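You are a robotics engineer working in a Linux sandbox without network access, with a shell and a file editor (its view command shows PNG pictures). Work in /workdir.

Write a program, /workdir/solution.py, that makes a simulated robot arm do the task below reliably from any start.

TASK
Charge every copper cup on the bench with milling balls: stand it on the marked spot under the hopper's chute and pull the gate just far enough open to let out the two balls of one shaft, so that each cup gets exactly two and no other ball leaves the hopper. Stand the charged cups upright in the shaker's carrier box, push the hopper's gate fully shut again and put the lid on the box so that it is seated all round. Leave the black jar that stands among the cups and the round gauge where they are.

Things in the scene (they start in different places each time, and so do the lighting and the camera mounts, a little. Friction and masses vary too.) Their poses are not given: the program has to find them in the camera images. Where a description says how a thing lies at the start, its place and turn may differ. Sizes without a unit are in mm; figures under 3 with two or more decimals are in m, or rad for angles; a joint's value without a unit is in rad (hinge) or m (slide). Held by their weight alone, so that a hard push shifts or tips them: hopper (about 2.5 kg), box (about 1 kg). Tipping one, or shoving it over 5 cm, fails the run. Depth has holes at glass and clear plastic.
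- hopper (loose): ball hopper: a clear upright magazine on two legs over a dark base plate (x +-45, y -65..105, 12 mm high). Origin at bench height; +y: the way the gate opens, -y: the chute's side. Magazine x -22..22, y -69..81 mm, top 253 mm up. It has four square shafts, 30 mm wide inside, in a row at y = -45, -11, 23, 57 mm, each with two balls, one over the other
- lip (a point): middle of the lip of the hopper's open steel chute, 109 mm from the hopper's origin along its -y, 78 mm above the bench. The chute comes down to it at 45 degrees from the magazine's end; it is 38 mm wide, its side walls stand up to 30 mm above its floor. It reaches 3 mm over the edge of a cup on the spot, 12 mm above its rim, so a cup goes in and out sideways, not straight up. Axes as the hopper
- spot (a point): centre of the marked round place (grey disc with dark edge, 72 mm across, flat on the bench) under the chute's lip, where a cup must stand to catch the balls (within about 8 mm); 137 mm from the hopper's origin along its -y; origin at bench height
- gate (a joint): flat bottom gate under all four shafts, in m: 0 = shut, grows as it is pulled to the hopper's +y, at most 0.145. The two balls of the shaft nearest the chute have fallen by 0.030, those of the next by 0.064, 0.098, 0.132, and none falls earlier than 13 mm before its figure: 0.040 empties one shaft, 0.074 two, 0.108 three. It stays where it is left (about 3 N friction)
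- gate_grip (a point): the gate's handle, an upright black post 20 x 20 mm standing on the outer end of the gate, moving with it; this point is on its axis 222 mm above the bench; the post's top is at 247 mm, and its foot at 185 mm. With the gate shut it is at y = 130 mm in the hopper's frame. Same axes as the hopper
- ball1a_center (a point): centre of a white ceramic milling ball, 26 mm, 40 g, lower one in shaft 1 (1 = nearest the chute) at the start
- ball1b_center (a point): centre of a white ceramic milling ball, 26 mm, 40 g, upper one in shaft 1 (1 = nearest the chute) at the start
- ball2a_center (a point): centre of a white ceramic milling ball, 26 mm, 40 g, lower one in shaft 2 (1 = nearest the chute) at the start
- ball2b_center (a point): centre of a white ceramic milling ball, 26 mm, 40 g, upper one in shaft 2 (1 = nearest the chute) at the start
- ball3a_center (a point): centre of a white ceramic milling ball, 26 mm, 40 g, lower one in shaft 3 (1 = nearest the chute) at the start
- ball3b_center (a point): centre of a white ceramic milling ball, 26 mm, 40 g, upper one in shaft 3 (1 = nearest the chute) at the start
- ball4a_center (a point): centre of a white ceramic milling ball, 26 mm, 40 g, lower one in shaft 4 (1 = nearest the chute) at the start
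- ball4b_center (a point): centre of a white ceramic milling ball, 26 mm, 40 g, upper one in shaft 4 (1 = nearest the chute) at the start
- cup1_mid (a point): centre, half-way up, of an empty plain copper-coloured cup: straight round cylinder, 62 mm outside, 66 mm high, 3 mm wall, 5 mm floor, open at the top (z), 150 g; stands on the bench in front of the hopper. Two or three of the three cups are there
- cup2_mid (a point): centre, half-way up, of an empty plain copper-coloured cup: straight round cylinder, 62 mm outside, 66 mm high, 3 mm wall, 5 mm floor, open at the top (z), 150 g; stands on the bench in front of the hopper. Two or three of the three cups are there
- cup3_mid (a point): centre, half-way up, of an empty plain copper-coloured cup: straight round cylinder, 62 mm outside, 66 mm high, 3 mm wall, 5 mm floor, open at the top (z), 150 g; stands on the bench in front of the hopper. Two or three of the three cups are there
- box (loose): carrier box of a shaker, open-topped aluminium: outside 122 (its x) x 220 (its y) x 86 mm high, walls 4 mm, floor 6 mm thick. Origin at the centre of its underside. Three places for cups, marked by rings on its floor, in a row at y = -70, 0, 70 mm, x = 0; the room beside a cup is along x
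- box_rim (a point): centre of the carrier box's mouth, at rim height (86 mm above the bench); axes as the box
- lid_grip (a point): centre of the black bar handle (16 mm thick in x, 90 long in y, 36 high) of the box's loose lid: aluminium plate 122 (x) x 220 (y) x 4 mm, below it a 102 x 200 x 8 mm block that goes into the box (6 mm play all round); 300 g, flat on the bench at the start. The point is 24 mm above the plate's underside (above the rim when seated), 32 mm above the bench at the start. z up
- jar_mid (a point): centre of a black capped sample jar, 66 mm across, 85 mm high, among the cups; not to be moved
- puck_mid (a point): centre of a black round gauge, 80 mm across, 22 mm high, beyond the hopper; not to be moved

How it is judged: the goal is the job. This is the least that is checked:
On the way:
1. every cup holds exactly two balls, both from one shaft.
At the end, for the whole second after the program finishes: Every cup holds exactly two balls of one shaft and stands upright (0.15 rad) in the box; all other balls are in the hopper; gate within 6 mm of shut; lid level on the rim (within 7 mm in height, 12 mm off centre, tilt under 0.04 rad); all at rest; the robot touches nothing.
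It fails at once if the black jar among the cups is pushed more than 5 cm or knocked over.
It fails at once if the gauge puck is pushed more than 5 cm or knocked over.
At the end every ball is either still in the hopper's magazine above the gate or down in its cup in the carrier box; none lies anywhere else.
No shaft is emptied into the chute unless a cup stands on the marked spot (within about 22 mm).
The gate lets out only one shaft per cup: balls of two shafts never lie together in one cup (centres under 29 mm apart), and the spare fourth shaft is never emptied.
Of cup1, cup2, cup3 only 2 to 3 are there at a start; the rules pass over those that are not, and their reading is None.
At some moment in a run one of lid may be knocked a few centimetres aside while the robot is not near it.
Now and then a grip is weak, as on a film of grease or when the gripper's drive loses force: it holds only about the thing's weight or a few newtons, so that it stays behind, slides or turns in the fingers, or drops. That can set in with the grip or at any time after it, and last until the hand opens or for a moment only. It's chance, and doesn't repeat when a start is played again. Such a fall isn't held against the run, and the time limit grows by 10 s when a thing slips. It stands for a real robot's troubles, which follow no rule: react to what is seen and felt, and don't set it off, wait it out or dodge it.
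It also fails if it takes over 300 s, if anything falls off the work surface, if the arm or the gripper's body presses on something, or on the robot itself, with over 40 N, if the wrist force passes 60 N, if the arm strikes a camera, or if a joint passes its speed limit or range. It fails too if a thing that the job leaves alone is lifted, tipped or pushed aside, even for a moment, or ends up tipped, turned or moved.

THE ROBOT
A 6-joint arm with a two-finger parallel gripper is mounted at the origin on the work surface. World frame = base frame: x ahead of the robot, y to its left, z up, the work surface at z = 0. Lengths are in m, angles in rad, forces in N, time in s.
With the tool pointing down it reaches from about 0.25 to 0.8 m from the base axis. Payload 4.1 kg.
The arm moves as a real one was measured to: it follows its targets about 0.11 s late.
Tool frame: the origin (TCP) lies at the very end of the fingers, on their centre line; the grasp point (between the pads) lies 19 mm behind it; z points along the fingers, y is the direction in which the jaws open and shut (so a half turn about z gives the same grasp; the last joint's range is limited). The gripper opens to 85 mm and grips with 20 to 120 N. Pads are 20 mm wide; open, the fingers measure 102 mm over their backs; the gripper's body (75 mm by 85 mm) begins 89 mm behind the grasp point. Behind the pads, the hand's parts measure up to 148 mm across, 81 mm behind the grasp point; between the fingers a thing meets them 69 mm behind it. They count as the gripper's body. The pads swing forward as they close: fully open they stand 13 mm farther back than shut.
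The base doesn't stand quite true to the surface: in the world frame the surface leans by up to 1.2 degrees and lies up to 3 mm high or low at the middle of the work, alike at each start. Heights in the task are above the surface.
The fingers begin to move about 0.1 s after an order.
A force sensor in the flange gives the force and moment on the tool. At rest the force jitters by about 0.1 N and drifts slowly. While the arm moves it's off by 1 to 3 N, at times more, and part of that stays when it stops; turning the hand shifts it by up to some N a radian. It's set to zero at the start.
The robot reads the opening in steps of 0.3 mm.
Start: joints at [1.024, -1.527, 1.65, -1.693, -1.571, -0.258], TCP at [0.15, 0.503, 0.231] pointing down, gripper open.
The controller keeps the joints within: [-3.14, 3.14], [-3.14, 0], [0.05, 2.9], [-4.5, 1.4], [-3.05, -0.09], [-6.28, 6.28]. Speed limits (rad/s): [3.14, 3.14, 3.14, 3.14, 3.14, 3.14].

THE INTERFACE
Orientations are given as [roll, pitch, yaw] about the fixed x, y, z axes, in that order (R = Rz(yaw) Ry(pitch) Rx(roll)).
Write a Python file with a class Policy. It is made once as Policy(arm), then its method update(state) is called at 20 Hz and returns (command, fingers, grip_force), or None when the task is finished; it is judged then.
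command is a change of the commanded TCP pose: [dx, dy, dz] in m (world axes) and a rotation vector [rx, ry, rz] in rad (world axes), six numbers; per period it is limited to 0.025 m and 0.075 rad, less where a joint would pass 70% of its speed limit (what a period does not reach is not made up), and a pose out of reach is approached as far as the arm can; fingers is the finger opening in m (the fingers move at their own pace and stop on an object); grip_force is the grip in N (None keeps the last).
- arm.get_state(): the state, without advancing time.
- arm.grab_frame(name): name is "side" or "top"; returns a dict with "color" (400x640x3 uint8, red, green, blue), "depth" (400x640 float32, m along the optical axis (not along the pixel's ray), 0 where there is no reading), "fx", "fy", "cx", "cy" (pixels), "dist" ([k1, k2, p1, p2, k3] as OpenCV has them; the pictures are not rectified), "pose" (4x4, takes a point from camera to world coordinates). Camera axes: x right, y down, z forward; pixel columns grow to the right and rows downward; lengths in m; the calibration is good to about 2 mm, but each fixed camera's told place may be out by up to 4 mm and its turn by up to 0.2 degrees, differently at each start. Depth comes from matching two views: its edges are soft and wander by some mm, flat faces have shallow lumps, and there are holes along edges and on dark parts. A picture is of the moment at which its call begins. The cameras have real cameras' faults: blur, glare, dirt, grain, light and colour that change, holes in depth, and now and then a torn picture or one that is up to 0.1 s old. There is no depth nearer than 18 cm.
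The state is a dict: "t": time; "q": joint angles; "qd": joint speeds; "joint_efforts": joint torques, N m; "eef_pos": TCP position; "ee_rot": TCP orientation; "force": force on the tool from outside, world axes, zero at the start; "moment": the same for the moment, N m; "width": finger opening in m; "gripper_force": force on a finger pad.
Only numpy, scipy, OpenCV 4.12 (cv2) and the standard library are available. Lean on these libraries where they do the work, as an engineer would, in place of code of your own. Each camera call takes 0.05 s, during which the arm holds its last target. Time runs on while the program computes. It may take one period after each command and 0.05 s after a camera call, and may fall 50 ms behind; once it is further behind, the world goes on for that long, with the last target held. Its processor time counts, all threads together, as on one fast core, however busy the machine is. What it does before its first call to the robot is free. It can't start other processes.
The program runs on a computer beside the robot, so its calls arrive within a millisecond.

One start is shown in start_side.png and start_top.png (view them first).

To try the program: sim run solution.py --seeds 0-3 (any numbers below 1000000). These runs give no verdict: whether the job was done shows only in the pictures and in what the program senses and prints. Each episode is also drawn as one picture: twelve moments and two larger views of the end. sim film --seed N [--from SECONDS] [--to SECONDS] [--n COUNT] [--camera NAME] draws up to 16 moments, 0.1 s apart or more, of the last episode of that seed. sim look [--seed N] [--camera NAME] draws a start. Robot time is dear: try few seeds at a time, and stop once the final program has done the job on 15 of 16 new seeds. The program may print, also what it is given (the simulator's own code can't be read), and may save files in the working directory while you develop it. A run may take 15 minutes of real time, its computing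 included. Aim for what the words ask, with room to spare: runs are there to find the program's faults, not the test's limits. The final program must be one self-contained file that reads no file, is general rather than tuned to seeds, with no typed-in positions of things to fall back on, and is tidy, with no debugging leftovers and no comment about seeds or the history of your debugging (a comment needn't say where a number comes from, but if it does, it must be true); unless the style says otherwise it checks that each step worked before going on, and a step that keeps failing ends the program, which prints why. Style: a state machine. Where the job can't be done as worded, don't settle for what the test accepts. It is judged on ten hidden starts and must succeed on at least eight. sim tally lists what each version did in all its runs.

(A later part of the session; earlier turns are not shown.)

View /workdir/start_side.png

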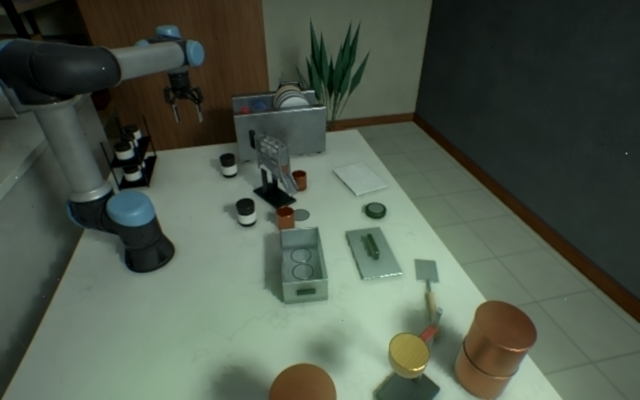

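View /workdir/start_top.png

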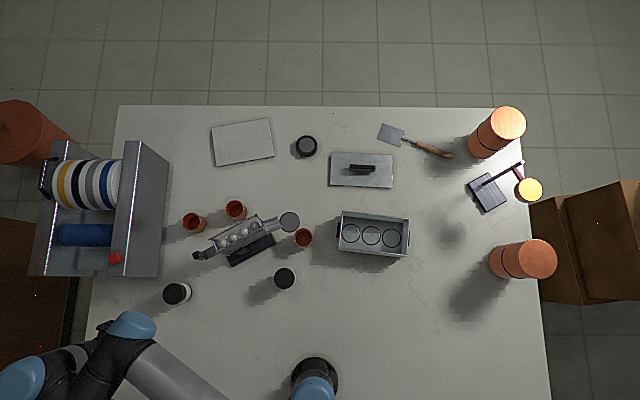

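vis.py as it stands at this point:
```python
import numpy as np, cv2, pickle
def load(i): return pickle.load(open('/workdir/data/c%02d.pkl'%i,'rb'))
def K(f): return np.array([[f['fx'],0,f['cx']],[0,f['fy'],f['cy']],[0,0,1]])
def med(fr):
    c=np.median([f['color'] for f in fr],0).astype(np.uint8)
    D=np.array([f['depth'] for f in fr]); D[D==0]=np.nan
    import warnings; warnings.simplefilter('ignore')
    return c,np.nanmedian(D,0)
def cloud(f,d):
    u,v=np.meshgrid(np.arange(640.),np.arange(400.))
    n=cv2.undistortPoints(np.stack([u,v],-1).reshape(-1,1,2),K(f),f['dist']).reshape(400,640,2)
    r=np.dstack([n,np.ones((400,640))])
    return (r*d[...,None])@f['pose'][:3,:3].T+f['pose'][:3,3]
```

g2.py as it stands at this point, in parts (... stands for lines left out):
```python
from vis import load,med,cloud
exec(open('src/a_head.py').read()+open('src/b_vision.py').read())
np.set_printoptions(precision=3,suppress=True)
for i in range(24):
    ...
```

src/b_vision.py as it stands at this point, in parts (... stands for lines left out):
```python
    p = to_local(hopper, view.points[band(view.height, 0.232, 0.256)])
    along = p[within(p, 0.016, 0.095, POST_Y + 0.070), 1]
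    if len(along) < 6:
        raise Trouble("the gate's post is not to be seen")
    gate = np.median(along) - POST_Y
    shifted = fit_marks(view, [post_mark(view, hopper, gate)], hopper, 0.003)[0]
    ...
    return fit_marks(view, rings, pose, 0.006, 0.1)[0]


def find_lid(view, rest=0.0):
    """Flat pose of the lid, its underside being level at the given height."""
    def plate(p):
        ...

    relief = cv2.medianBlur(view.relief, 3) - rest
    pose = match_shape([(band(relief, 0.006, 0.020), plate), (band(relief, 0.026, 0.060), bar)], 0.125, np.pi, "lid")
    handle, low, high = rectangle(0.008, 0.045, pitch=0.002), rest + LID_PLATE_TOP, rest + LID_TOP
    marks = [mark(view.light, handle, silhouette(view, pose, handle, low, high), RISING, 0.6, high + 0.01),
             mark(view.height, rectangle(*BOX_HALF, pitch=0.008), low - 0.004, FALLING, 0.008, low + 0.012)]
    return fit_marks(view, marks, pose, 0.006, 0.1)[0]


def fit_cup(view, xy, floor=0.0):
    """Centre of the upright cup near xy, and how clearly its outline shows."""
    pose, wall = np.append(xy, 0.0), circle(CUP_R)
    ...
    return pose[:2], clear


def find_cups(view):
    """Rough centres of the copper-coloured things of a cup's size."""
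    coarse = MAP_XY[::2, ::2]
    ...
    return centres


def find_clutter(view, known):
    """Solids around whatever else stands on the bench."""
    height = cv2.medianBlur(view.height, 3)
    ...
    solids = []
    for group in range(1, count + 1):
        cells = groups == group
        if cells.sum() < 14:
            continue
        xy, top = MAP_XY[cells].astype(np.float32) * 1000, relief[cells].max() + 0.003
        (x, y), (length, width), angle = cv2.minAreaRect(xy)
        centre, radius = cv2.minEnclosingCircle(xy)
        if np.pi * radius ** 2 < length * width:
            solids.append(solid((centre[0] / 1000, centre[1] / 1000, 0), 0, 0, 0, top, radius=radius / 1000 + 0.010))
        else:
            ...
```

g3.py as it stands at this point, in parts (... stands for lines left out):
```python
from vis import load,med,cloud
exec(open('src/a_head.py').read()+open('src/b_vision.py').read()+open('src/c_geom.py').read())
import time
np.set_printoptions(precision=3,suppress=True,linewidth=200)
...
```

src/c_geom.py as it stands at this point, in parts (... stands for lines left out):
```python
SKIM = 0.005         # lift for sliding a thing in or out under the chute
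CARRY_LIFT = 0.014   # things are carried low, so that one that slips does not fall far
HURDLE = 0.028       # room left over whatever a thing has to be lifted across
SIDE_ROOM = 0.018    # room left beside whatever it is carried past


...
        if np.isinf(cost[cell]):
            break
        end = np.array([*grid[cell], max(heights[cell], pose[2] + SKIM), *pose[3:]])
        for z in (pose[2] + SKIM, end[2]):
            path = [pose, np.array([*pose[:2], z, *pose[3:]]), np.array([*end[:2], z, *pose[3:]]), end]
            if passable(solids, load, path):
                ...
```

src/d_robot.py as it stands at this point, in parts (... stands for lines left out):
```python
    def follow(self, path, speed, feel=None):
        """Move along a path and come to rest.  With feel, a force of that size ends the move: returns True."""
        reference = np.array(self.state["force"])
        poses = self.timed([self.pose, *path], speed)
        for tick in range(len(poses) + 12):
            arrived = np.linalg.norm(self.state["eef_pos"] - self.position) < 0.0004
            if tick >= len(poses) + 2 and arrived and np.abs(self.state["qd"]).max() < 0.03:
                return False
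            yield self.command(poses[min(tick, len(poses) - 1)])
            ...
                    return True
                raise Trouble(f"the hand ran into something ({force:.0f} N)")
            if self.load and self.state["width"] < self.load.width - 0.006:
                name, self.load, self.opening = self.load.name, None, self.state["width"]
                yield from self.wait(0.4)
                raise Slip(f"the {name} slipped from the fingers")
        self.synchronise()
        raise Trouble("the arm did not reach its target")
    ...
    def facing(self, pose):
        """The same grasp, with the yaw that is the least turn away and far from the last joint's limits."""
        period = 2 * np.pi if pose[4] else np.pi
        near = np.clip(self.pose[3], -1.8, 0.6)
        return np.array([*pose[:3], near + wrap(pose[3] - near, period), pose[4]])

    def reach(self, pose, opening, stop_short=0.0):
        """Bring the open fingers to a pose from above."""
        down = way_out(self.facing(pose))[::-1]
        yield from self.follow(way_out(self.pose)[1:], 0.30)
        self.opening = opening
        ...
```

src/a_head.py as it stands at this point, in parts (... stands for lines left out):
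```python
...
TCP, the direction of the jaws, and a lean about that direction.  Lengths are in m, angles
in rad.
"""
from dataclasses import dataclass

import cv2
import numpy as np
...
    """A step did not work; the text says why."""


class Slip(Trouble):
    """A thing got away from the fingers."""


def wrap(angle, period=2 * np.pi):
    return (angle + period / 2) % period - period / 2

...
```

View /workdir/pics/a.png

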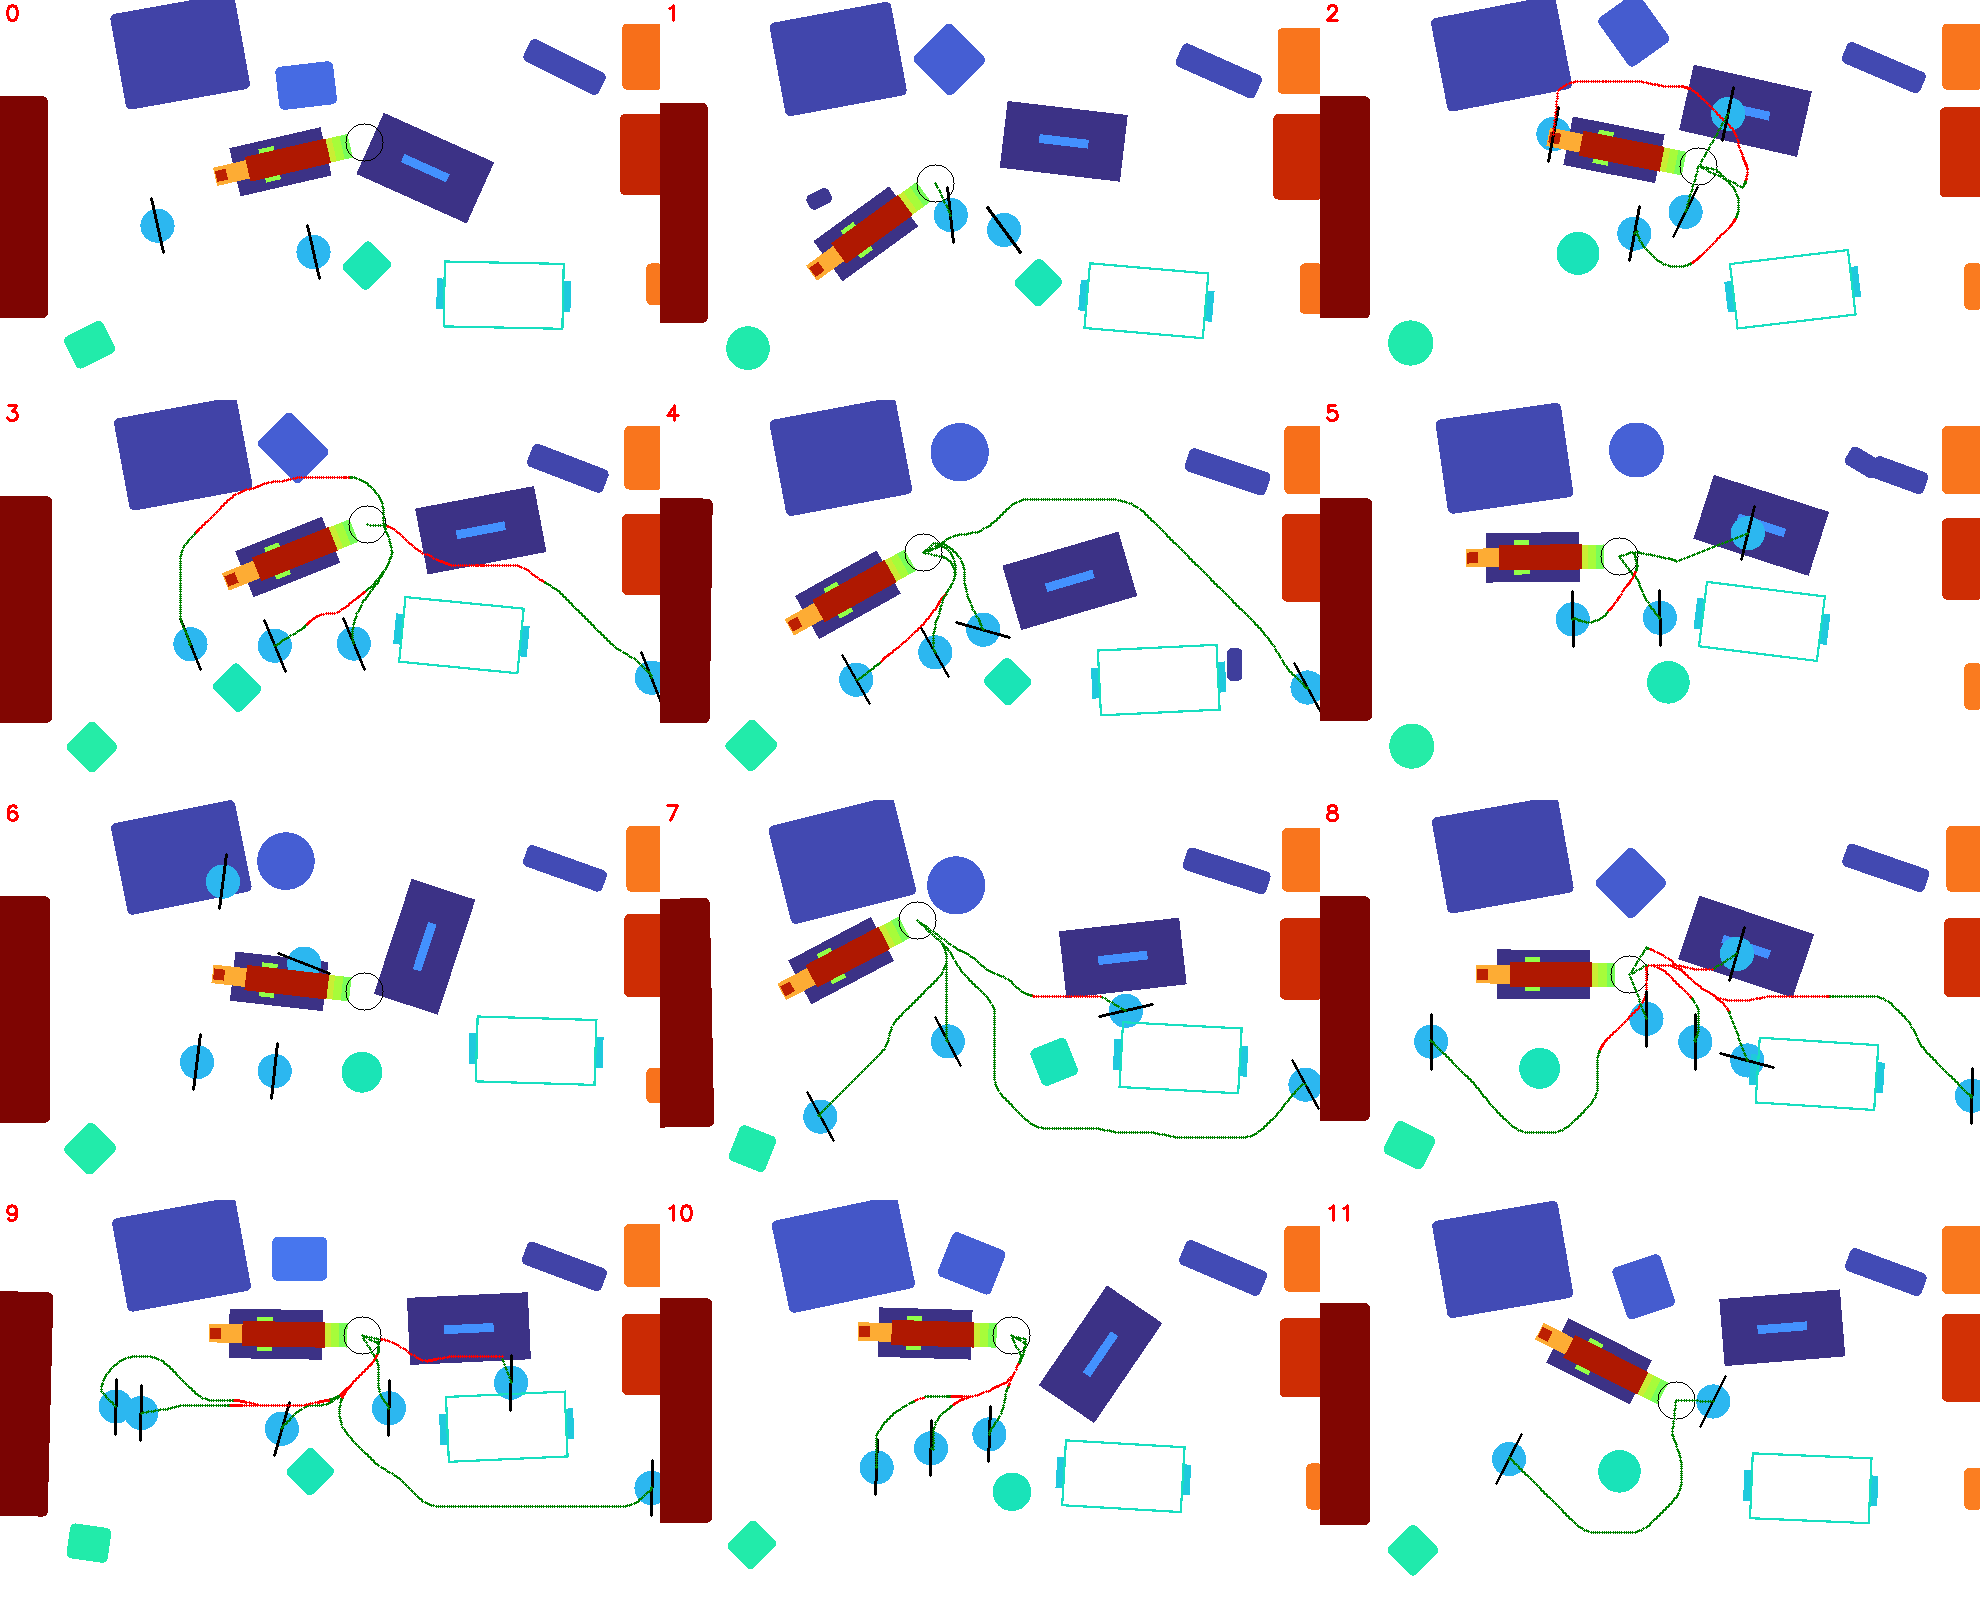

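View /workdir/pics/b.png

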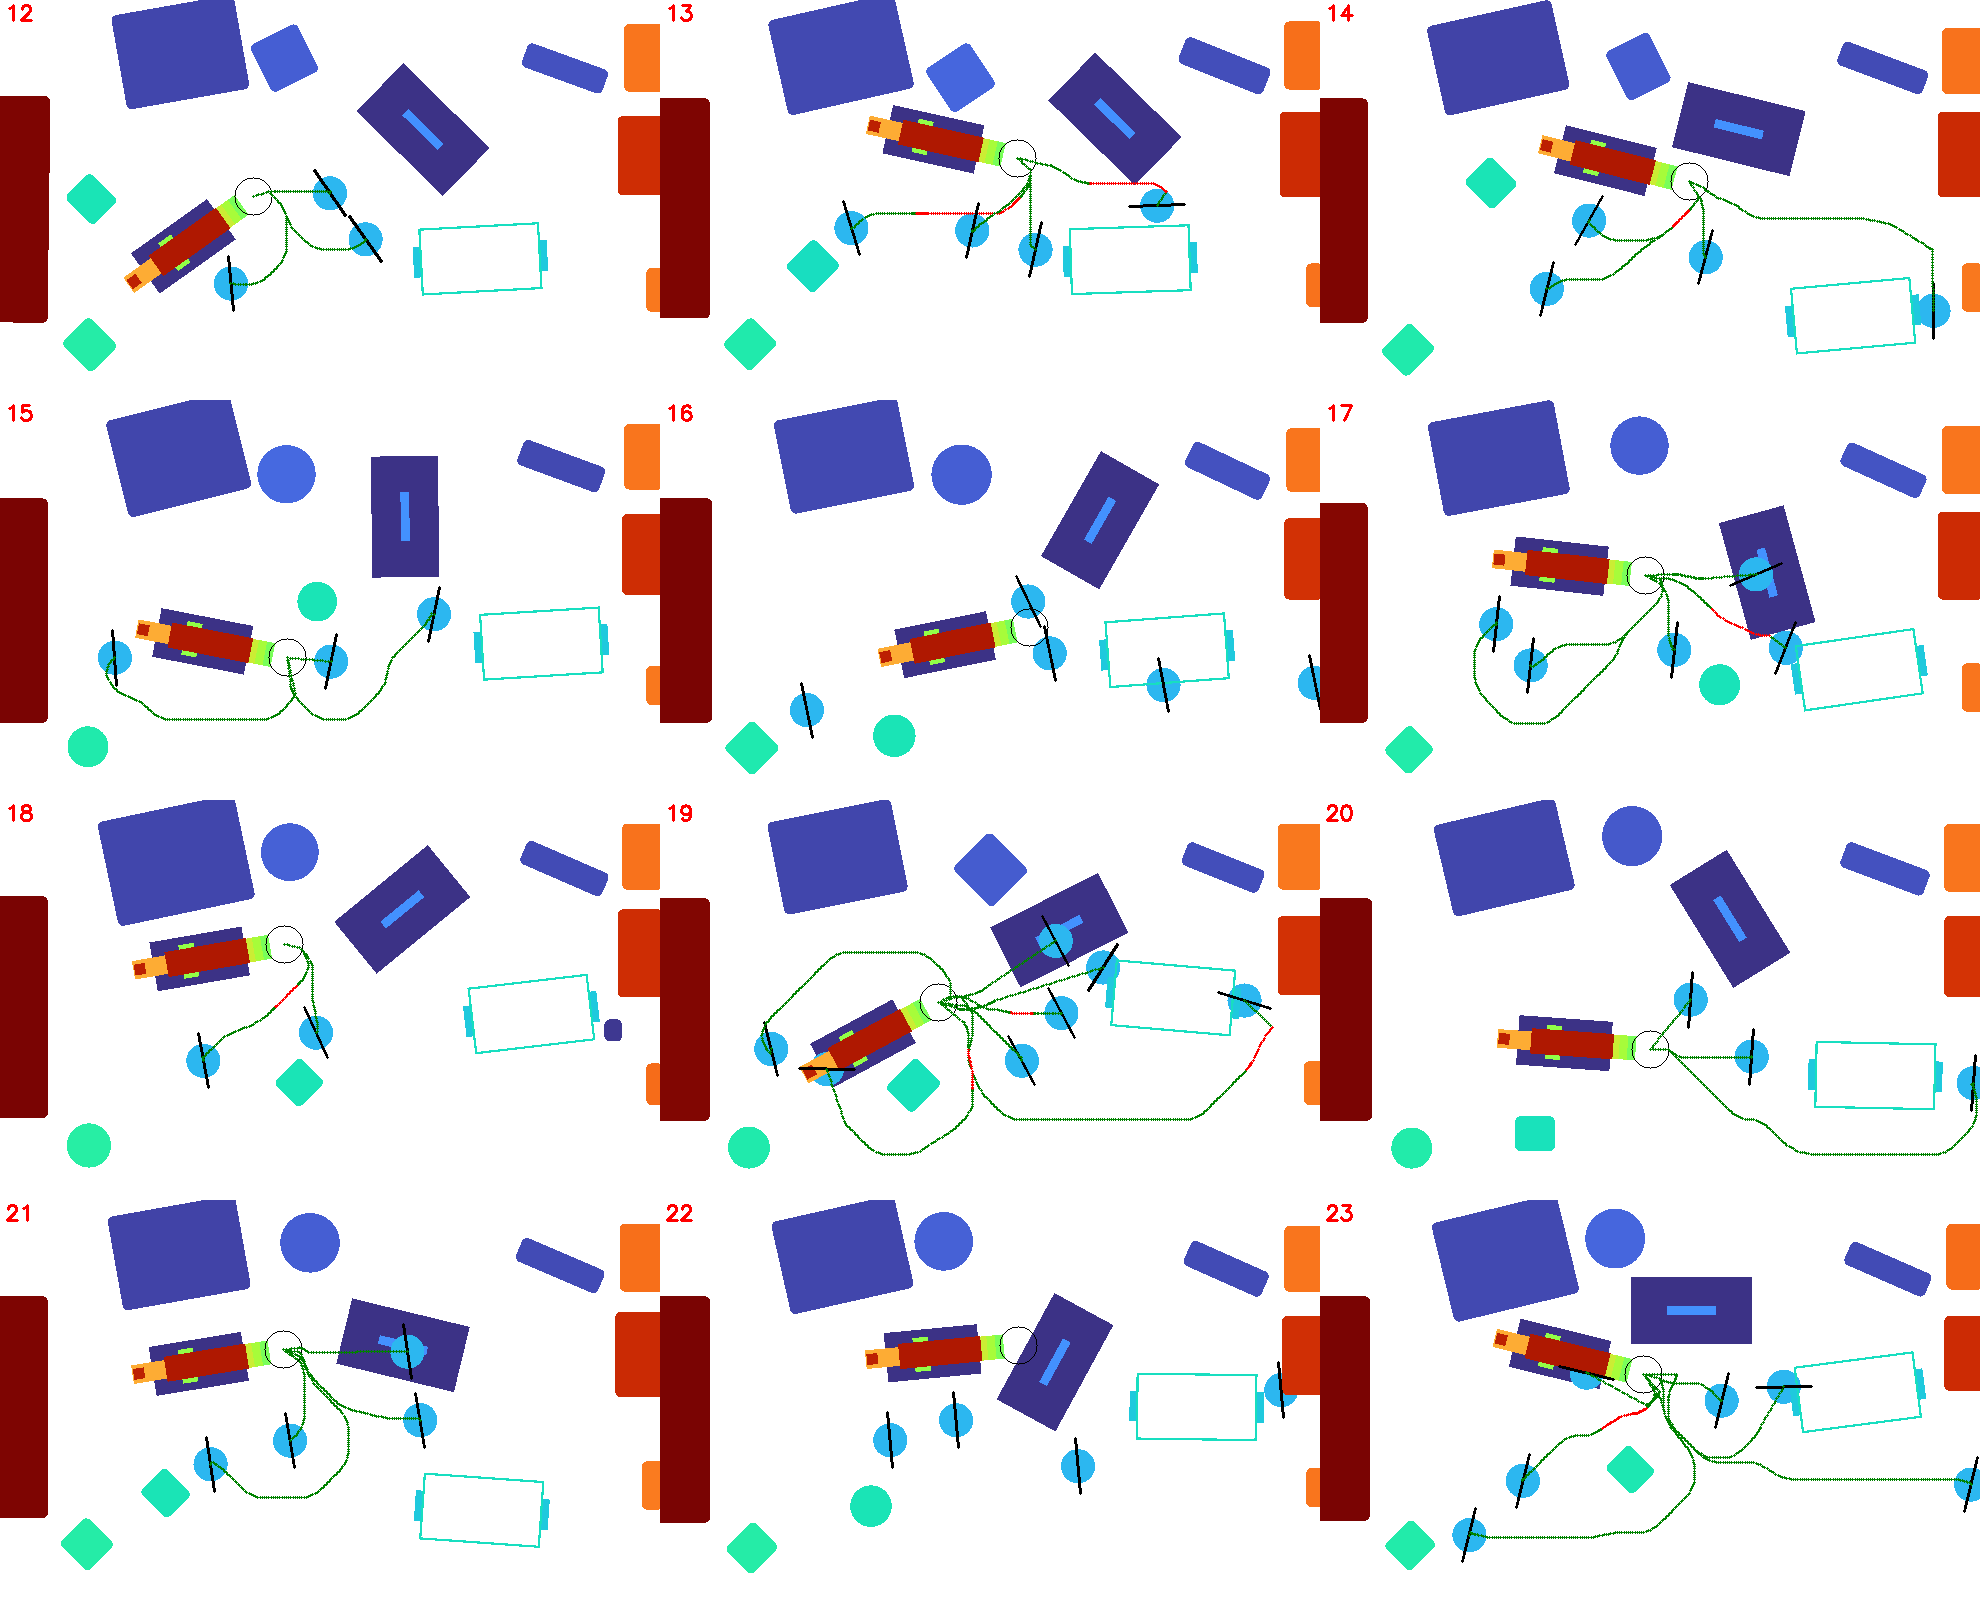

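```bash
cd /workdir; python3 - <<'E'
s=open('src/b_vision.py').read()
a=s.index("def find_cups(view)"); b=s.index("def find_clutter")
s=s[:a]+'''@dataclass(eq=False)
class Cup:
    xy: np.ndarray
    floor: float        # height of what it stands on
    white: float        # share of its floor that white balls hide


def white_share(view, xy, floor):
    """Share of a cup's inside that is not copper-coloured."""
    inside = local_grid(0.024, 0.002)
    inside = with_z(inside[np.linalg.norm(inside, axis=-1) < 0.024] + xy, floor + 0.02)
    inside = inside[view.visible(inside, floor + CUP_H + 0.008)]
    wall = np.percentile(view.sample(view.copper, with_z(circle(0.027)[0] + xy, floor + 0.05)), 70)
    return (view.sample(view.copper, inside) < 0.4 * wall).mean() if len(inside) else 0.0


def find_cups(view, known, floor_at):
    """The copper-coloured things of a cup's size, reddest first.  A faint one has to stand free."""
    coarse = MAP_XY[::2, ::2]
    radius = np.linalg.norm(local_grid(0.05, 2 * CELL), axis=-1)
    red = view.sample(view.red, with_z(coarse, 0.05))
    score = cover(red, radius < 0.032) - cover(red, band(radius, 0.038, 0.051))
    cups = []
    while score.max() > 0.03:
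        peak, centre = score.max(), coarse[np.unravel_index(score.argmax(), score.shape)]
        score[distance(coarse, centre) < 0.048] = 0
        heights = view.relief[distance(MAP_XY, centre) < 0.034]
        if np.hypot(*centre) > REACH[1] or np.percentile(heights, 90) < 0.015 or np.percentile(heights, 65) > 0.075:
            continue
        floor = floor_at(centre)
        xy, clear = fit_cup(view, centre, floor)
        free = flat_gap(known, xy).min() > 0.8 * CUP_R and clear > 0.3 and heights.max() < 0.075
        if (free or (peak > 0.08 and clear > 0.2)) and all(distance(xy, cup.xy) > 0.055 for cup in cups):
            cups.append(Cup(xy, floor, white_share(view, xy, floor)))
    return cups


'''+s[b:]
s=s.replace("if np.pi * radius ** 2 < length * width:","if np.pi * radius ** 2 < 1.2 * length * width:")
s=s.replace("if cells.sum() < 14:\n            continue","if cells.sum() < 30:\n            continue")
s=s.replace('''def find_lid(''','''def fit_box_walls(view, pose):
    """The box's pose by its walls: less exact than by its rings, but cups do not hide them."""
    ridge = ((-0.010, -0.002, 0.002, 0.010), (-0.5, 0.5, 0.5, -0.5))
    walls = mark(view.height, rectangle(0.059, 0.108), 0.07, ridge, 0.06, 0.12)
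    return fit_marks(view, [walls], pose, 0.009, 0.1)[0]


def find_lid(''')
a=s.index("    handle, low, high = rectangle"); b=s.index("def fit_cup")
s=s[:a]+'''    return fit_lid(view, pose, rest)[0]


def fit_lid(view, pose, rest):
    handle, low, high = rectangle(0.008, 0.045, pitch=0.002), rest + LID_PLATE_TOP, rest + LID_TOP
    marks = [mark(view.light, handle, silhouette(view, pose, handle, low, high), RISING, 0.6, high + 0.01),
             mark(view.height, rectangle(*BOX_HALF, pitch=0.008), low - 0.004, FALLING, 0.008, low + 0.012)]
    return fit_marks(view, marks, pose, 0.006, 0.1)


def lid_slope(view, pose):
    """Tilt of the lid's plate."""
    p = to_local(pose, view.points[view.on_map])
    p = p[within(p, 0.050, 0.098) & ~within(p, 0.025, 0.062)]
    p = p[np.abs(p[:, 2] - np.median(p[:, 2])) < 0.02]
    return np.hypot(*np.linalg.lstsq(with_z(p[:, :2], 1.0), p[:, 2], rcond=None)[0][:2])


'''+s[b:]
open('src/b_vision.py','w').write(s)
s=open('src/c_geom.py').read()
s=s.replace("SIDE_ROOM = 0.018 ","SIDE_ROOM = 0.013 ").replace("for z in (pose[2] + SKIM, end[2]):","for z in (end[2], pose[2] + SKIM):")
s+='''
def free_place(solids, load, pose, room):
    """The nearest pose like the given one at which a load stands on the bench with room all round."""
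    solids = np.array(solids)
    solids[:, 6] = 0.0
    xy = MAP_XY[::3, ::3].reshape(-1, 2)
    xy = xy[band(distance(xy, (0, 0)), REACH[0] + 0.05, REACH[1] - 0.06)]
    xy = xy[np.argsort(distance(xy, pose))]
    for batch in np.array_split(xy, len(xy) // 100):
        poses = np.column_stack([batch, np.tile([load.grip_height, *pose[3:]], (len(batch), 1))])
        body = load.body(poses)
        thing = body[:, -len(load.parts):]
        fits = (clearance(solids, thing) > room) & (clearance(solids, body) > 0.012) & reachable(poses)
        fits &= distance(thing, (0, 0)).max(-1) < REACH[1] + 0.02
        if fits.any():
            return poses[fits.argmax()]
    raise Trouble(f"there is no free place for the {load.name}")

'''
open('src/c_geom.py','w').write(s)
s=open('src/d_robot.py').read()
s=s.replace("near = np.clip(self.pose[3], -1.8, 0.6)","near = -1.5 if pose[4] else np.clip(self.pose[3], -2.6, -0.1)")
s=s.replace('''                name, self.load, self.opening = self.load.name, None, self.state["width"]
                yield from self.wait(0.4)
                raise Slip(''','''                name = self.load.name
                yield from self.wait(0.4)
                yield from self.let_go()
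                raise Trouble(''')
s=s.replace("down = way_out(self.facing(pose))[::-1]","down = way_out(pose)[::-1]")
s=s.replace('''        poses = self.timed([self.pose, *path], speed)
''','''        poses = self.timed([self.pose, *path], speed)
        if np.abs(poses - self.pose).max() < 1e-4:
            return False
''')
open('src/d_robot.py','w').write(s)
s=open('src/a_head.py').read()
s=s.replace('class Slip(Trouble):\n    """A thing got away from the fingers."""\n\n\n','').replace("from dataclasses import dataclass\n","from collections import Counter\nfrom dataclasses import dataclass\nfrom enum import Enum, auto\n")
open('src/a_head.py','w').write(s)
E
cat > src/e_task.py <<'E'

# ---------------------------------------------------------------- the scene

class Scene:
    """Where things are, as last seen."""

    def __init__(self, view):
        self.hopper = find_hopper(view)
        self.box = find_box(view)
        self.box_walls = fit_box_walls(view, self.box)
        self.gate, self.emptied = 0.0, 0
        self.lid, self.lid_rest, self.lid_seated = find_lid(view), 0.0, False
        self.clutter = []
        self.cups = find_cups(view, self.solids(cups=False), self.floor_at)[:len(GATE_STOPS)]
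        self.cup_count = len(self.cups)
        if self.cup_count < 2:
            raise Trouble("fewer than two cups are to be seen")
        self.clutter = find_clutter(view, self.solids(box_filled=True))

    def refresh(self, view):
        hopper, clear = fit_marks(view, hopper_marks(view, self.hopper), self.hopper, 0.006, 0.12)
        if clear > 0.4 and distance(to_bench(hopper, (0, SPOT_Y)), self.spot) > 0.004:
            self.hopper = hopper
        self.gate = find_gate(view, self.hopper)
        while (self.emptied < len(GATE_STOPS) and self.gate > GATE_STOPS[self.emptied] - 0.025
               and not shaft_is_full(view, self.hopper, self.emptied)):
            self.emptied += 1
        mouth = np.median(view.relief[within(to_local(self.box, MAP_XY), 0.050, 0.100)])
        self.lid_rest = mouth - LID_PLATE_TOP if mouth > 0.08 else 0.0
        self.lid = find_lid(view, self.lid_rest)
        if self.lid_rest:
            corners = to_local(self.box, to_bench(self.lid, rectangle(0.051, 0.100)[0]))
            self.lid_seated = within(corners, 0.059, 0.108).all() and lid_slope(view, self.lid) < 0.028
            return
        self.lid_seated = False
        walls = fit_box_walls(view, self.box_walls)
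        if np.abs((walls - self.box_walls) * (1, 1, 0.1)).max() > 0.0025:
            self.box, self.box_walls = self.box + walls - self.box_walls, walls
        self.cups = find_cups(view, self.solids(cups=False), self.floor_at)[:self.cup_count]
        if len(self.cups) < self.cup_count:
            raise Trouble("a cup is not to be seen standing upright")

    @property
    def spot(self):
        return to_bench(self.hopper, (0.0, SPOT_Y))

    def in_box(self, xy):
        return within(to_local(self.box, xy[:2]), *BOX_HALF)

    def floor_at(self, xy):
        if self.in_box(xy):
            return BOX_FLOOR
        return LID_PLATE_TOP if within(to_local(self.lid, xy), *BOX_HALF) else 0.0

    def solids(self, without=None, cups=True, lid=True, gate=None, box_filled=False):
        solids = hopper_solids(self.hopper, self.gate if gate is None else gate) + box_solids(self.box) + self.clutter
        if box_filled:
            solids.append(solid(self.box, *BOX_HALF, 0.0, BOX_H))
        if lid:
            solids += lid_solids(self.lid, self.lid_rest)
        if cups:
            solids += [cup_solid(cup.xy, cup.floor) for cup in self.cups if cup is not without]
        return np.array(solids)

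    def grasp(self, cup, gate=None):
        liked = (self.box if self.in_box(cup.xy) else self.hopper)[2]
        return grasp_cup(self.solids(without=cup, gate=gate), cup.xy, cup.floor, liked)

    def slot_for(self, cup):
        """The roomiest place in the box on or close to a ring, end rings first; None if there is none."""
        taken = self.solids(without=cup, lid=False)
        for ring in (0.068, -0.068, 0.0):
            shifts = np.array(sorted(np.arange(-0.006, 0.0065, 0.001), key=abs))
            places = to_bench(self.box, np.column_stack([0 * shifts, ring + shifts]))
            gaps = (flat_gap(taken, places).min(-1) - CUP_R).clip(None, 0.0065)
            if gaps.max() > 0.0025:
                return places[np.round(gaps, 4).argmax()]
        return None


# ---------------------------------------------------------------- the job

class Step(Enum):
    SURVEY = auto()
    CALIBRATE = auto()
    LOOK = auto()
    CLEAR_CUP = auto()
    CLEAR_LID = auto()
    STAND_CUP = auto()
    PULL_GATE = auto()
    PACK_CUP = auto()
    SHUT_GATE = auto()
    CLOSE_BOX = auto()
    RECOVER = auto()
    DONE = auto()


MAX_TRIES = 5
MIN_ROOM = 0.004         # least clearance with which the hand goes anywhere
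POST_GRIP_Z = 0.222
POST_OPENING = 0.044


class Policy:
    """State machine.  Every working step is followed by LOOK, which checks it and picks the next one."""

    def __init__(self, arm):
        self.arm = arm
        self.state = None
        self.camera = self.robot = self.scene = None
        self.cup = None              # the cup that the current step deals with
        self.calibrated = False
        self.tries = Counter()
        self.handlers = {
            Step.SURVEY: self.survey, Step.CALIBRATE: self.calibrate, Step.LOOK: self.look,
            Step.CLEAR_CUP: self.clear_cup, Step.CLEAR_LID: self.clear_lid, Step.STAND_CUP: self.stand_cup,
            Step.PULL_GATE: self.pull_gate, Step.PACK_CUP: self.pack_cup, Step.SHUT_GATE: self.shut_gate,
            Step.CLOSE_BOX: self.close_box, Step.RECOVER: self.recover}
        self.machine = self.run()

    def update(self, state):
        self.state = state
        if self.robot:
            self.robot.state = state
        command = next(self.machine, None)
        if command is None:
            return None
        return command, self.robot.opening if self.robot else FULL_OPEN, GRIP_FORCE

    def run(self):
        step, reason = Step.SURVEY, "its result was not as wanted"
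        while step is not Step.DONE:
            attempt = (step, self.scene.emptied if self.scene else 0)
            self.tries[attempt] += step is not Step.LOOK
            if self.tries[attempt] > MAX_TRIES:
                print(f"Stopped: {step.name} was needed more than {MAX_TRIES} times; last trouble: {reason}.")
                return
            try:
                step = yield from self.handlers[step]()
            except Trouble as trouble:
                reason = f"{trouble} (in {step.name})"
                print(f"{self.state['t']:.1f} s: {reason}")
                step = Step.RECOVER if self.scene else Step.SURVEY
        print(f"Done: {self.scene.cup_count} cups charged and packed, gate shut, lid seated.")

    # -- seeing and deciding

    def frames(self):
        return [self.arm.grab_frame("top") for _ in range(5)]

    def survey(self):
        yield NO_MOVE
        frames = self.frames()
        self.camera = Camera(frames)
        self.scene = Scene(View(self.camera, frames))
        self.robot = Robot(self.state, self.camera)
        return self.decide()

    def observe(self):
        """Swing the arm out of the camera's way, to the nearer side, and look."""
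        robot = self.robot
        bearing = 1.2 if np.arctan2(robot.pose[1], robot.pose[0]) > -0.15 else -1.0
        yield from robot.travel(np.array([*(0.40 * unit(bearing)), TRAVEL_Z, robot.pose[3], 0.0]))
        self.scene.refresh(View(self.camera, self.frames()))

    def look(self):
        yield from self.observe()
        return self.decide()

    def decide(self):
        scene = self.scene
        if not self.calibrated:
            return Step.CALIBRATE
        if scene.lid_rest:
            return Step.DONE if scene.lid_seated else Step.CLOSE_BOX
        cups = sorted(scene.cups, key=lambda cup: -cup.white)
        charged, empty = cups[:scene.emptied], cups[scene.emptied:]
        for self.cup in charged:
            if not scene.in_box(self.cup.xy):
                return self.decide_packing()
        if empty:
            return self.decide_charging(empty)
        return Step.SHUT_GATE if scene.gate > 0.003 else Step.CLOSE_BOX

    def decide_packing(self):
        scene = self.scene
        if scene.slot_for(self.cup) is None:
            def off_ring(cup):
                return abs(wrap(to_local(scene.box, cup.xy)[1], 0.068))
            self.cup = max((cup for cup in scene.cups if scene.in_box(cup.xy)), key=off_ring)
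        return Step.CLEAR_CUP if scene.grasp(self.cup).pose[4] else Step.PACK_CUP

    def decide_charging(self, empty):
        scene = self.scene
        empty = sorted(empty, key=lambda cup: distance(cup.xy, scene.spot))
        self.cup = empty[0]
        if distance(self.cup.xy, scene.spot) < 0.004 and not self.cup.floor:
            return Step.PULL_GATE
        on_lid = [cup for cup in empty if cup.floor == LID_PLATE_TOP]
        if flat_gap(lid_solids(scene.lid, 0.0), scene.spot).min() < CUP_R + 0.012:
            self.cup = on_lid[0] if on_lid else None
            return Step.CLEAR_CUP if on_lid else Step.CLEAR_LID
        grasps = {cup: scene.grasp(cup) for cup in empty}
        crowding = [cup for cup in empty if distance(cup.xy, scene.spot) < 0.090]
        takeable = [cup for cup in empty if grasps[cup].room > MIN_ROOM]
        if not takeable and scene.gate > 0.003:
            return Step.SHUT_GATE
        self.cup = next((cup for cup in crowding[::-1] + takeable if cup in takeable), empty[0])
        if grasps[self.cup].pose[4] or any(cup is not self.cup for cup in crowding):
            return Step.CLEAR_CUP
        return Step.STAND_CUP

    # -- handling

    def calibrate(self):
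        """Centre a cup under the TCP by gripping it both ways; where it is then seen gives the camera's error."""
        robot, scene = self.robot, self.scene
        best_room = -1.0
        for cup in scene.cups:
            solids = nearby(scene.solids(without=cup), cup.xy, 0.12)
            for yaw in np.arange(-1.2, 0.3, np.pi / 12):
                first = np.array([*cup.xy, cup.floor + CUP.grip_height, yaw, 0.0])
                second = first - (0, 0, 0, np.pi / 2, 0)
                path = [first, raised(first, 0.07), raised(second, 0.07), second]
                room = clearance(solids, hand_parts(densify(path, 0.025), FULL_OPEN)).min()
                if min(room, 0.025) > best_room:
                    best_room, self.cup, turn = min(room, 0.025), cup, path
        if best_room < 0.014:
            self.cup = max(scene.cups, key=lambda cup: scene.grasp(cup).room)
            return Step.CLEAR_CUP
        yield from robot.reach(turn[0], FULL_OPEN)
        yield from robot.grip(CUP.width, "cup")
        yield from robot.fingers(FULL_OPEN)
        for pose in turn[1:]:
            yield from robot.follow([pose], 0.20)
        yield from robot.grip(CUP.width, "cup")
        yield from robot.fingers(FULL_OPEN)
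        yield from self.observe()
        error = min((turn[0][:2] - cup.xy for cup in scene.cups), key=np.linalg.norm)
        if np.linalg.norm(error) > 0.016:
            raise Trouble("the centred cup is not seen where the fingers left it")
        robot.offset[:2] += error
        robot.synchronise()
        self.calibrated = True
        return self.decide()

    def transfer(self, load, grasp, goal, solids):
        """Take a thing to a goal.  In the box or on it, things move straight up and down."""
        robot, scene = self.robot, self.scene
        if grasp.room < MIN_ROOM:
            raise Trouble(f"there is no room to grasp the {load.name}")
        start = robot.facing(grasp.pose)
        goal = np.array([*goal[:3], start[3] + wrap(goal[3] - start[3], np.pi), start[4]])
        above_box = BOX_H + HURDLE + load.grip_height
        first, last = (raised(pose, (above_box - pose[2]) * scene.in_box(pose)) for pose in (start, goal))
        legs = [[first]] + plan_carry(solids, load, first, last)
        if load is LID:
            yield from robot.reach(start, grasp.opening, stop_short=0.09)
            self.check_lid_in_place()
            yield from robot.follow([start], 0.20)
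        else:
            yield from robot.reach(start, grasp.opening)
        yield from robot.grip(load.width, load.name)
        robot.load, robot.trail = load, [start]
        for leg in legs:
            yield from robot.follow(leg, 0.16)
        early = yield from robot.set_down(goal, 0.011 if load is LID and scene.in_box(goal) else 0.003)
        if early > 0.035:
            raise Trouble(f"the {load.name} met something {early * 1000:.0f} mm above its place")
        yield from robot.let_go()
        return Step.LOOK

    def check_lid_in_place(self):
        """The lid may have been knocked aside while the hand was on its way."""
        scene = self.scene
        pose, clear = fit_lid(View(self.camera, self.frames()), scene.lid, scene.lid_rest)
        if clear < 0.25 or distance(pose, scene.lid) > 0.004:
            raise Trouble("the lid is no longer where it was seen")

    def keep_clear(self, spot_room, **which):
        """The solids, with the gate's whole travel and the spot counted as taken."""
        scene = self.scene
        spot = solid((*scene.spot, 0.0), 0, 0, 0.0, 0.01, radius=spot_room)
        return np.vstack([scene.solids(gate=GATE_STOPS[-1], box_filled=True, **which), spot])

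    def clear_cup(self):
        """Stand a cup somewhere free, where the upright hand can take it from any side."""
        grasp = self.scene.grasp(self.cup)
        goal = free_place(self.keep_clear(0.05, without=self.cup), CUP, grasp.pose, 0.045)
        return (yield from self.transfer(CUP, grasp, goal, self.scene.solids(without=self.cup, box_filled=True)))

    def stand_cup(self):
        scene = self.scene
        goal, room = choose_yaw(scene.solids(without=self.cup), (*scene.spot, CUP.grip_height), 0.0,
                                CUP.release, scene.hopper[2])
        if room < MIN_ROOM:
            raise Trouble("there is no room for the hand at the spot")
        solids = scene.solids(without=self.cup, box_filled=True)
        return (yield from self.transfer(CUP, scene.grasp(self.cup), goal, solids))

    def pack_cup(self):
        scene = self.scene
        slot = scene.slot_for(self.cup)
        if slot is None:
            raise Trouble("there is no free place in the box")
        goal = np.array([*slot, BOX_FLOOR + CUP.grip_height, scene.box[2], 0.0])
        solids = scene.solids(without=self.cup, box_filled=True)
        return (yield from self.transfer(CUP, scene.grasp(self.cup), goal, solids))

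    def lid_grasp(self):
        scene = self.scene
        pose = np.array([*scene.lid[:2], scene.lid_rest + LID.grip_height, scene.lid[2], 0.0])
        return Grasp(pose, 0.060, hand_room(scene.solids(lid=False), pose, 0.060))

    def clear_lid(self):
        grasp = self.lid_grasp()
        goal = free_place(self.keep_clear(CUP_R + 0.035, lid=False), LID, grasp.pose, 0.015)
        return (yield from self.transfer(LID, grasp, goal, self.scene.solids(lid=False, box_filled=True)))

    def close_box(self):
        scene = self.scene
        goal = np.array([*scene.box[:2], BOX_H - LID_BLOCK + LID.grip_height, scene.box[2], 0.0])
        return (yield from self.transfer(LID, self.lid_grasp(), goal, scene.solids(lid=False, box_filled=True)))

    def post_pose(self, gate):
        """Jaws along the gate's travel, so that a finger pushes the post and the grip need not hold it."""
        hopper = self.scene.hopper
        return self.robot.facing(np.array([*to_bench(hopper, (0, POST_Y + gate)), POST_GRIP_Z, hopper[2] + np.pi / 2, 0.0]))

    def take_post(self):
        yield from self.robot.reach(self.post_pose(max(self.scene.gate, 0.001)), POST_OPENING)
        yield from self.robot.grip(0.020, "gate's post")

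    def slide_post(self, gate, speed, feel=None):
        pose = np.append(self.post_pose(gate)[:3], self.robot.pose[3:])
        return (yield from self.robot.follow([pose], speed, feel))

    def pull_gate(self):
        yield from self.take_post()
        yield from self.slide_post(GATE_STOPS[self.scene.emptied], 0.03)
        yield from self.robot.fingers(POST_OPENING)
        return Step.LOOK

    def shut_gate(self):
        yield from self.take_post()
        yield from self.slide_post(0.004, 0.05)
        yield from self.slide_post(-0.0015, 0.006, feel=5.0)
        yield from self.robot.fingers(POST_OPENING)
        return Step.LOOK

    def recover(self):
        """Put back whatever is still held by the way it came, or just open the fingers a little."""
        robot = self.robot
        if robot.load:
            back = robot.trail[::-1]
            try:
                yield from robot.follow([raised(pose, max(back[-1][2] + SKIM - pose[2], 0.0)) for pose in back], 0.10)
                yield from robot.set_down(back[-1], 0.003)
            finally:
                robot.opening, robot.load = max(robot.opening, (robot.load or CUP).release), None
        yield from robot.fingers(min(max(robot.opening, self.state["width"] + 0.010), FULL_OPEN))
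        return Step.LOOK
E
cat > build.sh <<'E'
cd /workdir; cat src/a_head.py src/b_vision.py src/c_geom.py src/d_robot.py src/e_task.py > solution.py
cat solution.py devtail.py > dev.py
E
cat > devtail.py <<'E'


import pickle, os, time
np.set_printoptions(precision=4, suppress=True, linewidth=200)
_P = Policy
class Policy(_P):
    def __init__(s, arm):
        super().__init__(arm); s.log=[]; s.looks=[]; s.cur=None; s.name='/workdir/runs/r%d.pkl'%time.time_ns(); s.fm=0
        for k,h in list(s.handlers.items()): s.handlers[k]=s.wrap(k,h)
    def wrap(s,k,h):
        def g():
            s.cur=k.name; s.fm=0; t0=s.state['t']
            try:
                r=yield from h()
            finally:
                sc=s.scene
                m='%5.1f %-9s %4.1fs F%.0f'%(t0,k.name,s.state['t']-t0,s.fm)
                if sc and k.name in('LOOK','SURVEY','CALIBRATE'):
                    m+=' gate %.1f em %d '%(sc.gate*1e3,sc.emptied)+' '.join(('B' if sc.in_box(c.xy) else 'S')+str(np.round(1e3*(to_local(sc.box,c.xy) if sc.in_box(c.xy) else to_local(sc.hopper,c.xy)-(0,SPOT_Y)),1))+'w%.2f'%c.white for c in sc.cups)+' lid'+str(np.round(1e3*to_local(sc.box,sc.lid[:2]),1))+'%.3f r%.3f'%(wrap(sc.lid[2]-sc.box[2],np.pi),sc.lid_rest)
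                    if k.name=='CALIBRATE': m+=' off'+str(s.robot.offset*1e3)
                elif s.robot is not None: m+=' early %s'%getattr(s.robot,'early',''); s.robot.early=''
                print(m); s.dump()
            return r
        return g
    def dump(s):
        pickle.dump(dict(log=s.log),open(s.name,'wb'))
    def frames(s):
        f=super().frames(); n=len(s.looks); s.looks.append(1)
        if n==0: print(s.name)
        pickle.dump((s.state,s.cur,f),open(s.name[:-4]+'_%02d.fr'%n,'wb')); return f
    def update(s, st):
        s.fm=max(s.fm,np.linalg.norm(st['force']))
        r=super().update(st)
        if s.robot: s.log.append((st['t'],s.cur,s.robot.pose.copy(),s.robot.measured(),st['force'],st['moment'],st['width'],st['gripper_force'],s.robot.load and s.robot.load.name,st['q']))
        return r
_sd=Robot.set_down
def _sd2(s,g,c):
    e=yield from _sd(s,g,c); s.early='%.1f'%(e*1e3); return e
Robot.set_down=_sd2
E
mkdir -p runs; bash build.sh
cat > g4.py <<'E'
from vis import load
from solution import *
import time
np.set_printoptions(precision=3,suppress=True,linewidth=200)
for i in range(24):
    d=load(i); t=time.process_time(); cam=Camera(d['top'][:5]); v=View(cam,d['top'][:5]); sc=Scene(v); t1=time.process_time()
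    n=len(find_cups(v,sc.solids(cups=False),sc.floor_at))
    v2=View(cam,d['top'][3:]); w=fit_box_walls(v2,sc.box_walls); w0=sc.box_walls;t2=time.process_time(); sc.refresh(v2)
    print(i,n,sc.cup_count,[round(float(c.white),2) for c in sc.cups],(w0-sc.box)*1e3,(w-w0)*1e3,'%.2f %.2f'%(t1-t,time.process_time()-t2),'slope %.3f'%lid_slope(v,sc.lid))
E
python3 g4.py
```

```text
0 2 2 [0.29, 0.26] [-0.885  3.707 -0.141] [ 0.046 -0.265  1.05 ] 0.67 0.31 slope 0.021
1 2 2 [0.02, 0.02] [ 0.966  2.234 -9.849] [-0.183 -0.715 12.446] 0.66 0.31 slope 0.020
2 2 2 [0.0, 0.04] [-0.295  2.749 -3.082] [ 0.158 -0.694  5.315] 0.72 0.33 slope 0.008
3 3 3 [0.03, 0.0, 0.02] [ -3.115   3.537 -12.304] [-0.207  0.028 -3.478] 0.68 0.33 slope 0.025
4 3 3 [0.02, 0.0, 0.0] [-1.595  2.853  9.414] [ -0.683  -0.185 -11.752] 0.66 0.32 slope 0.003
5 2 2 [0.0, 0.01] [-0.648  1.509 14.171] [-0.042 -0.471 -0.26 ] 0.66 0.30 slope 0.011
6 2 2 [0.03, 0.01] [ -2.666   1.851 -27.102] [ 0.241  0.408 22.806] 0.67 0.33 slope 0.016
7 2 2 [0.11, 0.02] [ -2.227   1.93  -11.831] [-0.471  0.155 -3.33 ] 0.67 0.34 slope 0.011
8 3 3 [0.14, 0.0, 0.0] [-1.538  2.707 13.615] [ 0.716 -0.33  -3.343] 0.70 0.36 slope 0.007
9 3 3 [0.07, 0.02, 0.03] [-1.863  2.408 -5.928] [ 0.231  0.622 -3.8  ] 0.67 0.33 slope 0.004
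10 3 3 [0.0, 0.0, 0.03] [-1.328  2.148  2.8  ] [-1.021  0.454 23.259] 0.69 0.33 slope 0.007
11 2 2 [0.02, 0.7] [ 2.398  1.591 -0.914] [-2.671  0.714  2.55 ] 0.63 0.29 slope 0.005
12 3 3 [0.0, 0.02, 0.0] [ -1.524   2.714 -15.359] [ 0.127 -0.708 -1.897] 0.67 0.33 slope 0.019
13 3 3 [0.05, 0.0, 0.03] [-1.169  2.957 25.481] [ -1.326   0.503 -10.812] 0.66 0.30 slope 0.008
14 3 3 [0.0, 0.01, 0.05] [-0.732  1.539 -6.86 ] [-0.419  0.104 -4.434] 0.67 0.34 slope 0.011
15 3 3 [0.11, 0.03, 0.0] [ -0.493   1.915 -18.875] [ 0.215  0.136 -2.393] 0.68 0.33 slope 0.006
16 3 3 [0.04, 0.0, 0.02] [-3.574  2.306 -1.313] [ 0.203 -0.054 12.806] 0.67 0.34 slope 0.005
17 3 3 [0.06, 0.03, 0.01] [-0.173 -0.188 -0.662] [-0.191  0.591 -3.326] 0.70 0.35 slope 0.005
18 2 2 [0.01, 0.0] [-2.955  1.491  6.198] [-0.551 -0.386  0.727] 0.64 0.29 slope 0.024
19 3 3 [0.08, 0.0, 0.06] [ -2.084   2.518 -11.781] [ 0.189 -0.471  3.234] 0.71 0.36 slope 0.009
20 2 2 [0.02, 0.01] [-2.559  0.999 25.012] [ 0.135  0.533 -5.095] 0.65 0.34 slope 0.005
21 3 3 [0.01, 0.0, 0.0] [-0.557  0.437 -4.82 ] [-0.201  1.188  5.718] 0.66 0.32 slope 0.012
22 3 3 [0.0, 0.06, 0.5] [-2.852  0.898 -2.023] [ 0.01   0.443 -1.93 ] 0.71 0.36 slope 0.007
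23 3 3 [0.0, 0.03, 0.03] [-3.522  2.325  6.054] [-2.077 -0.732 -2.489] 0.66 0.31 slope 0.011
```

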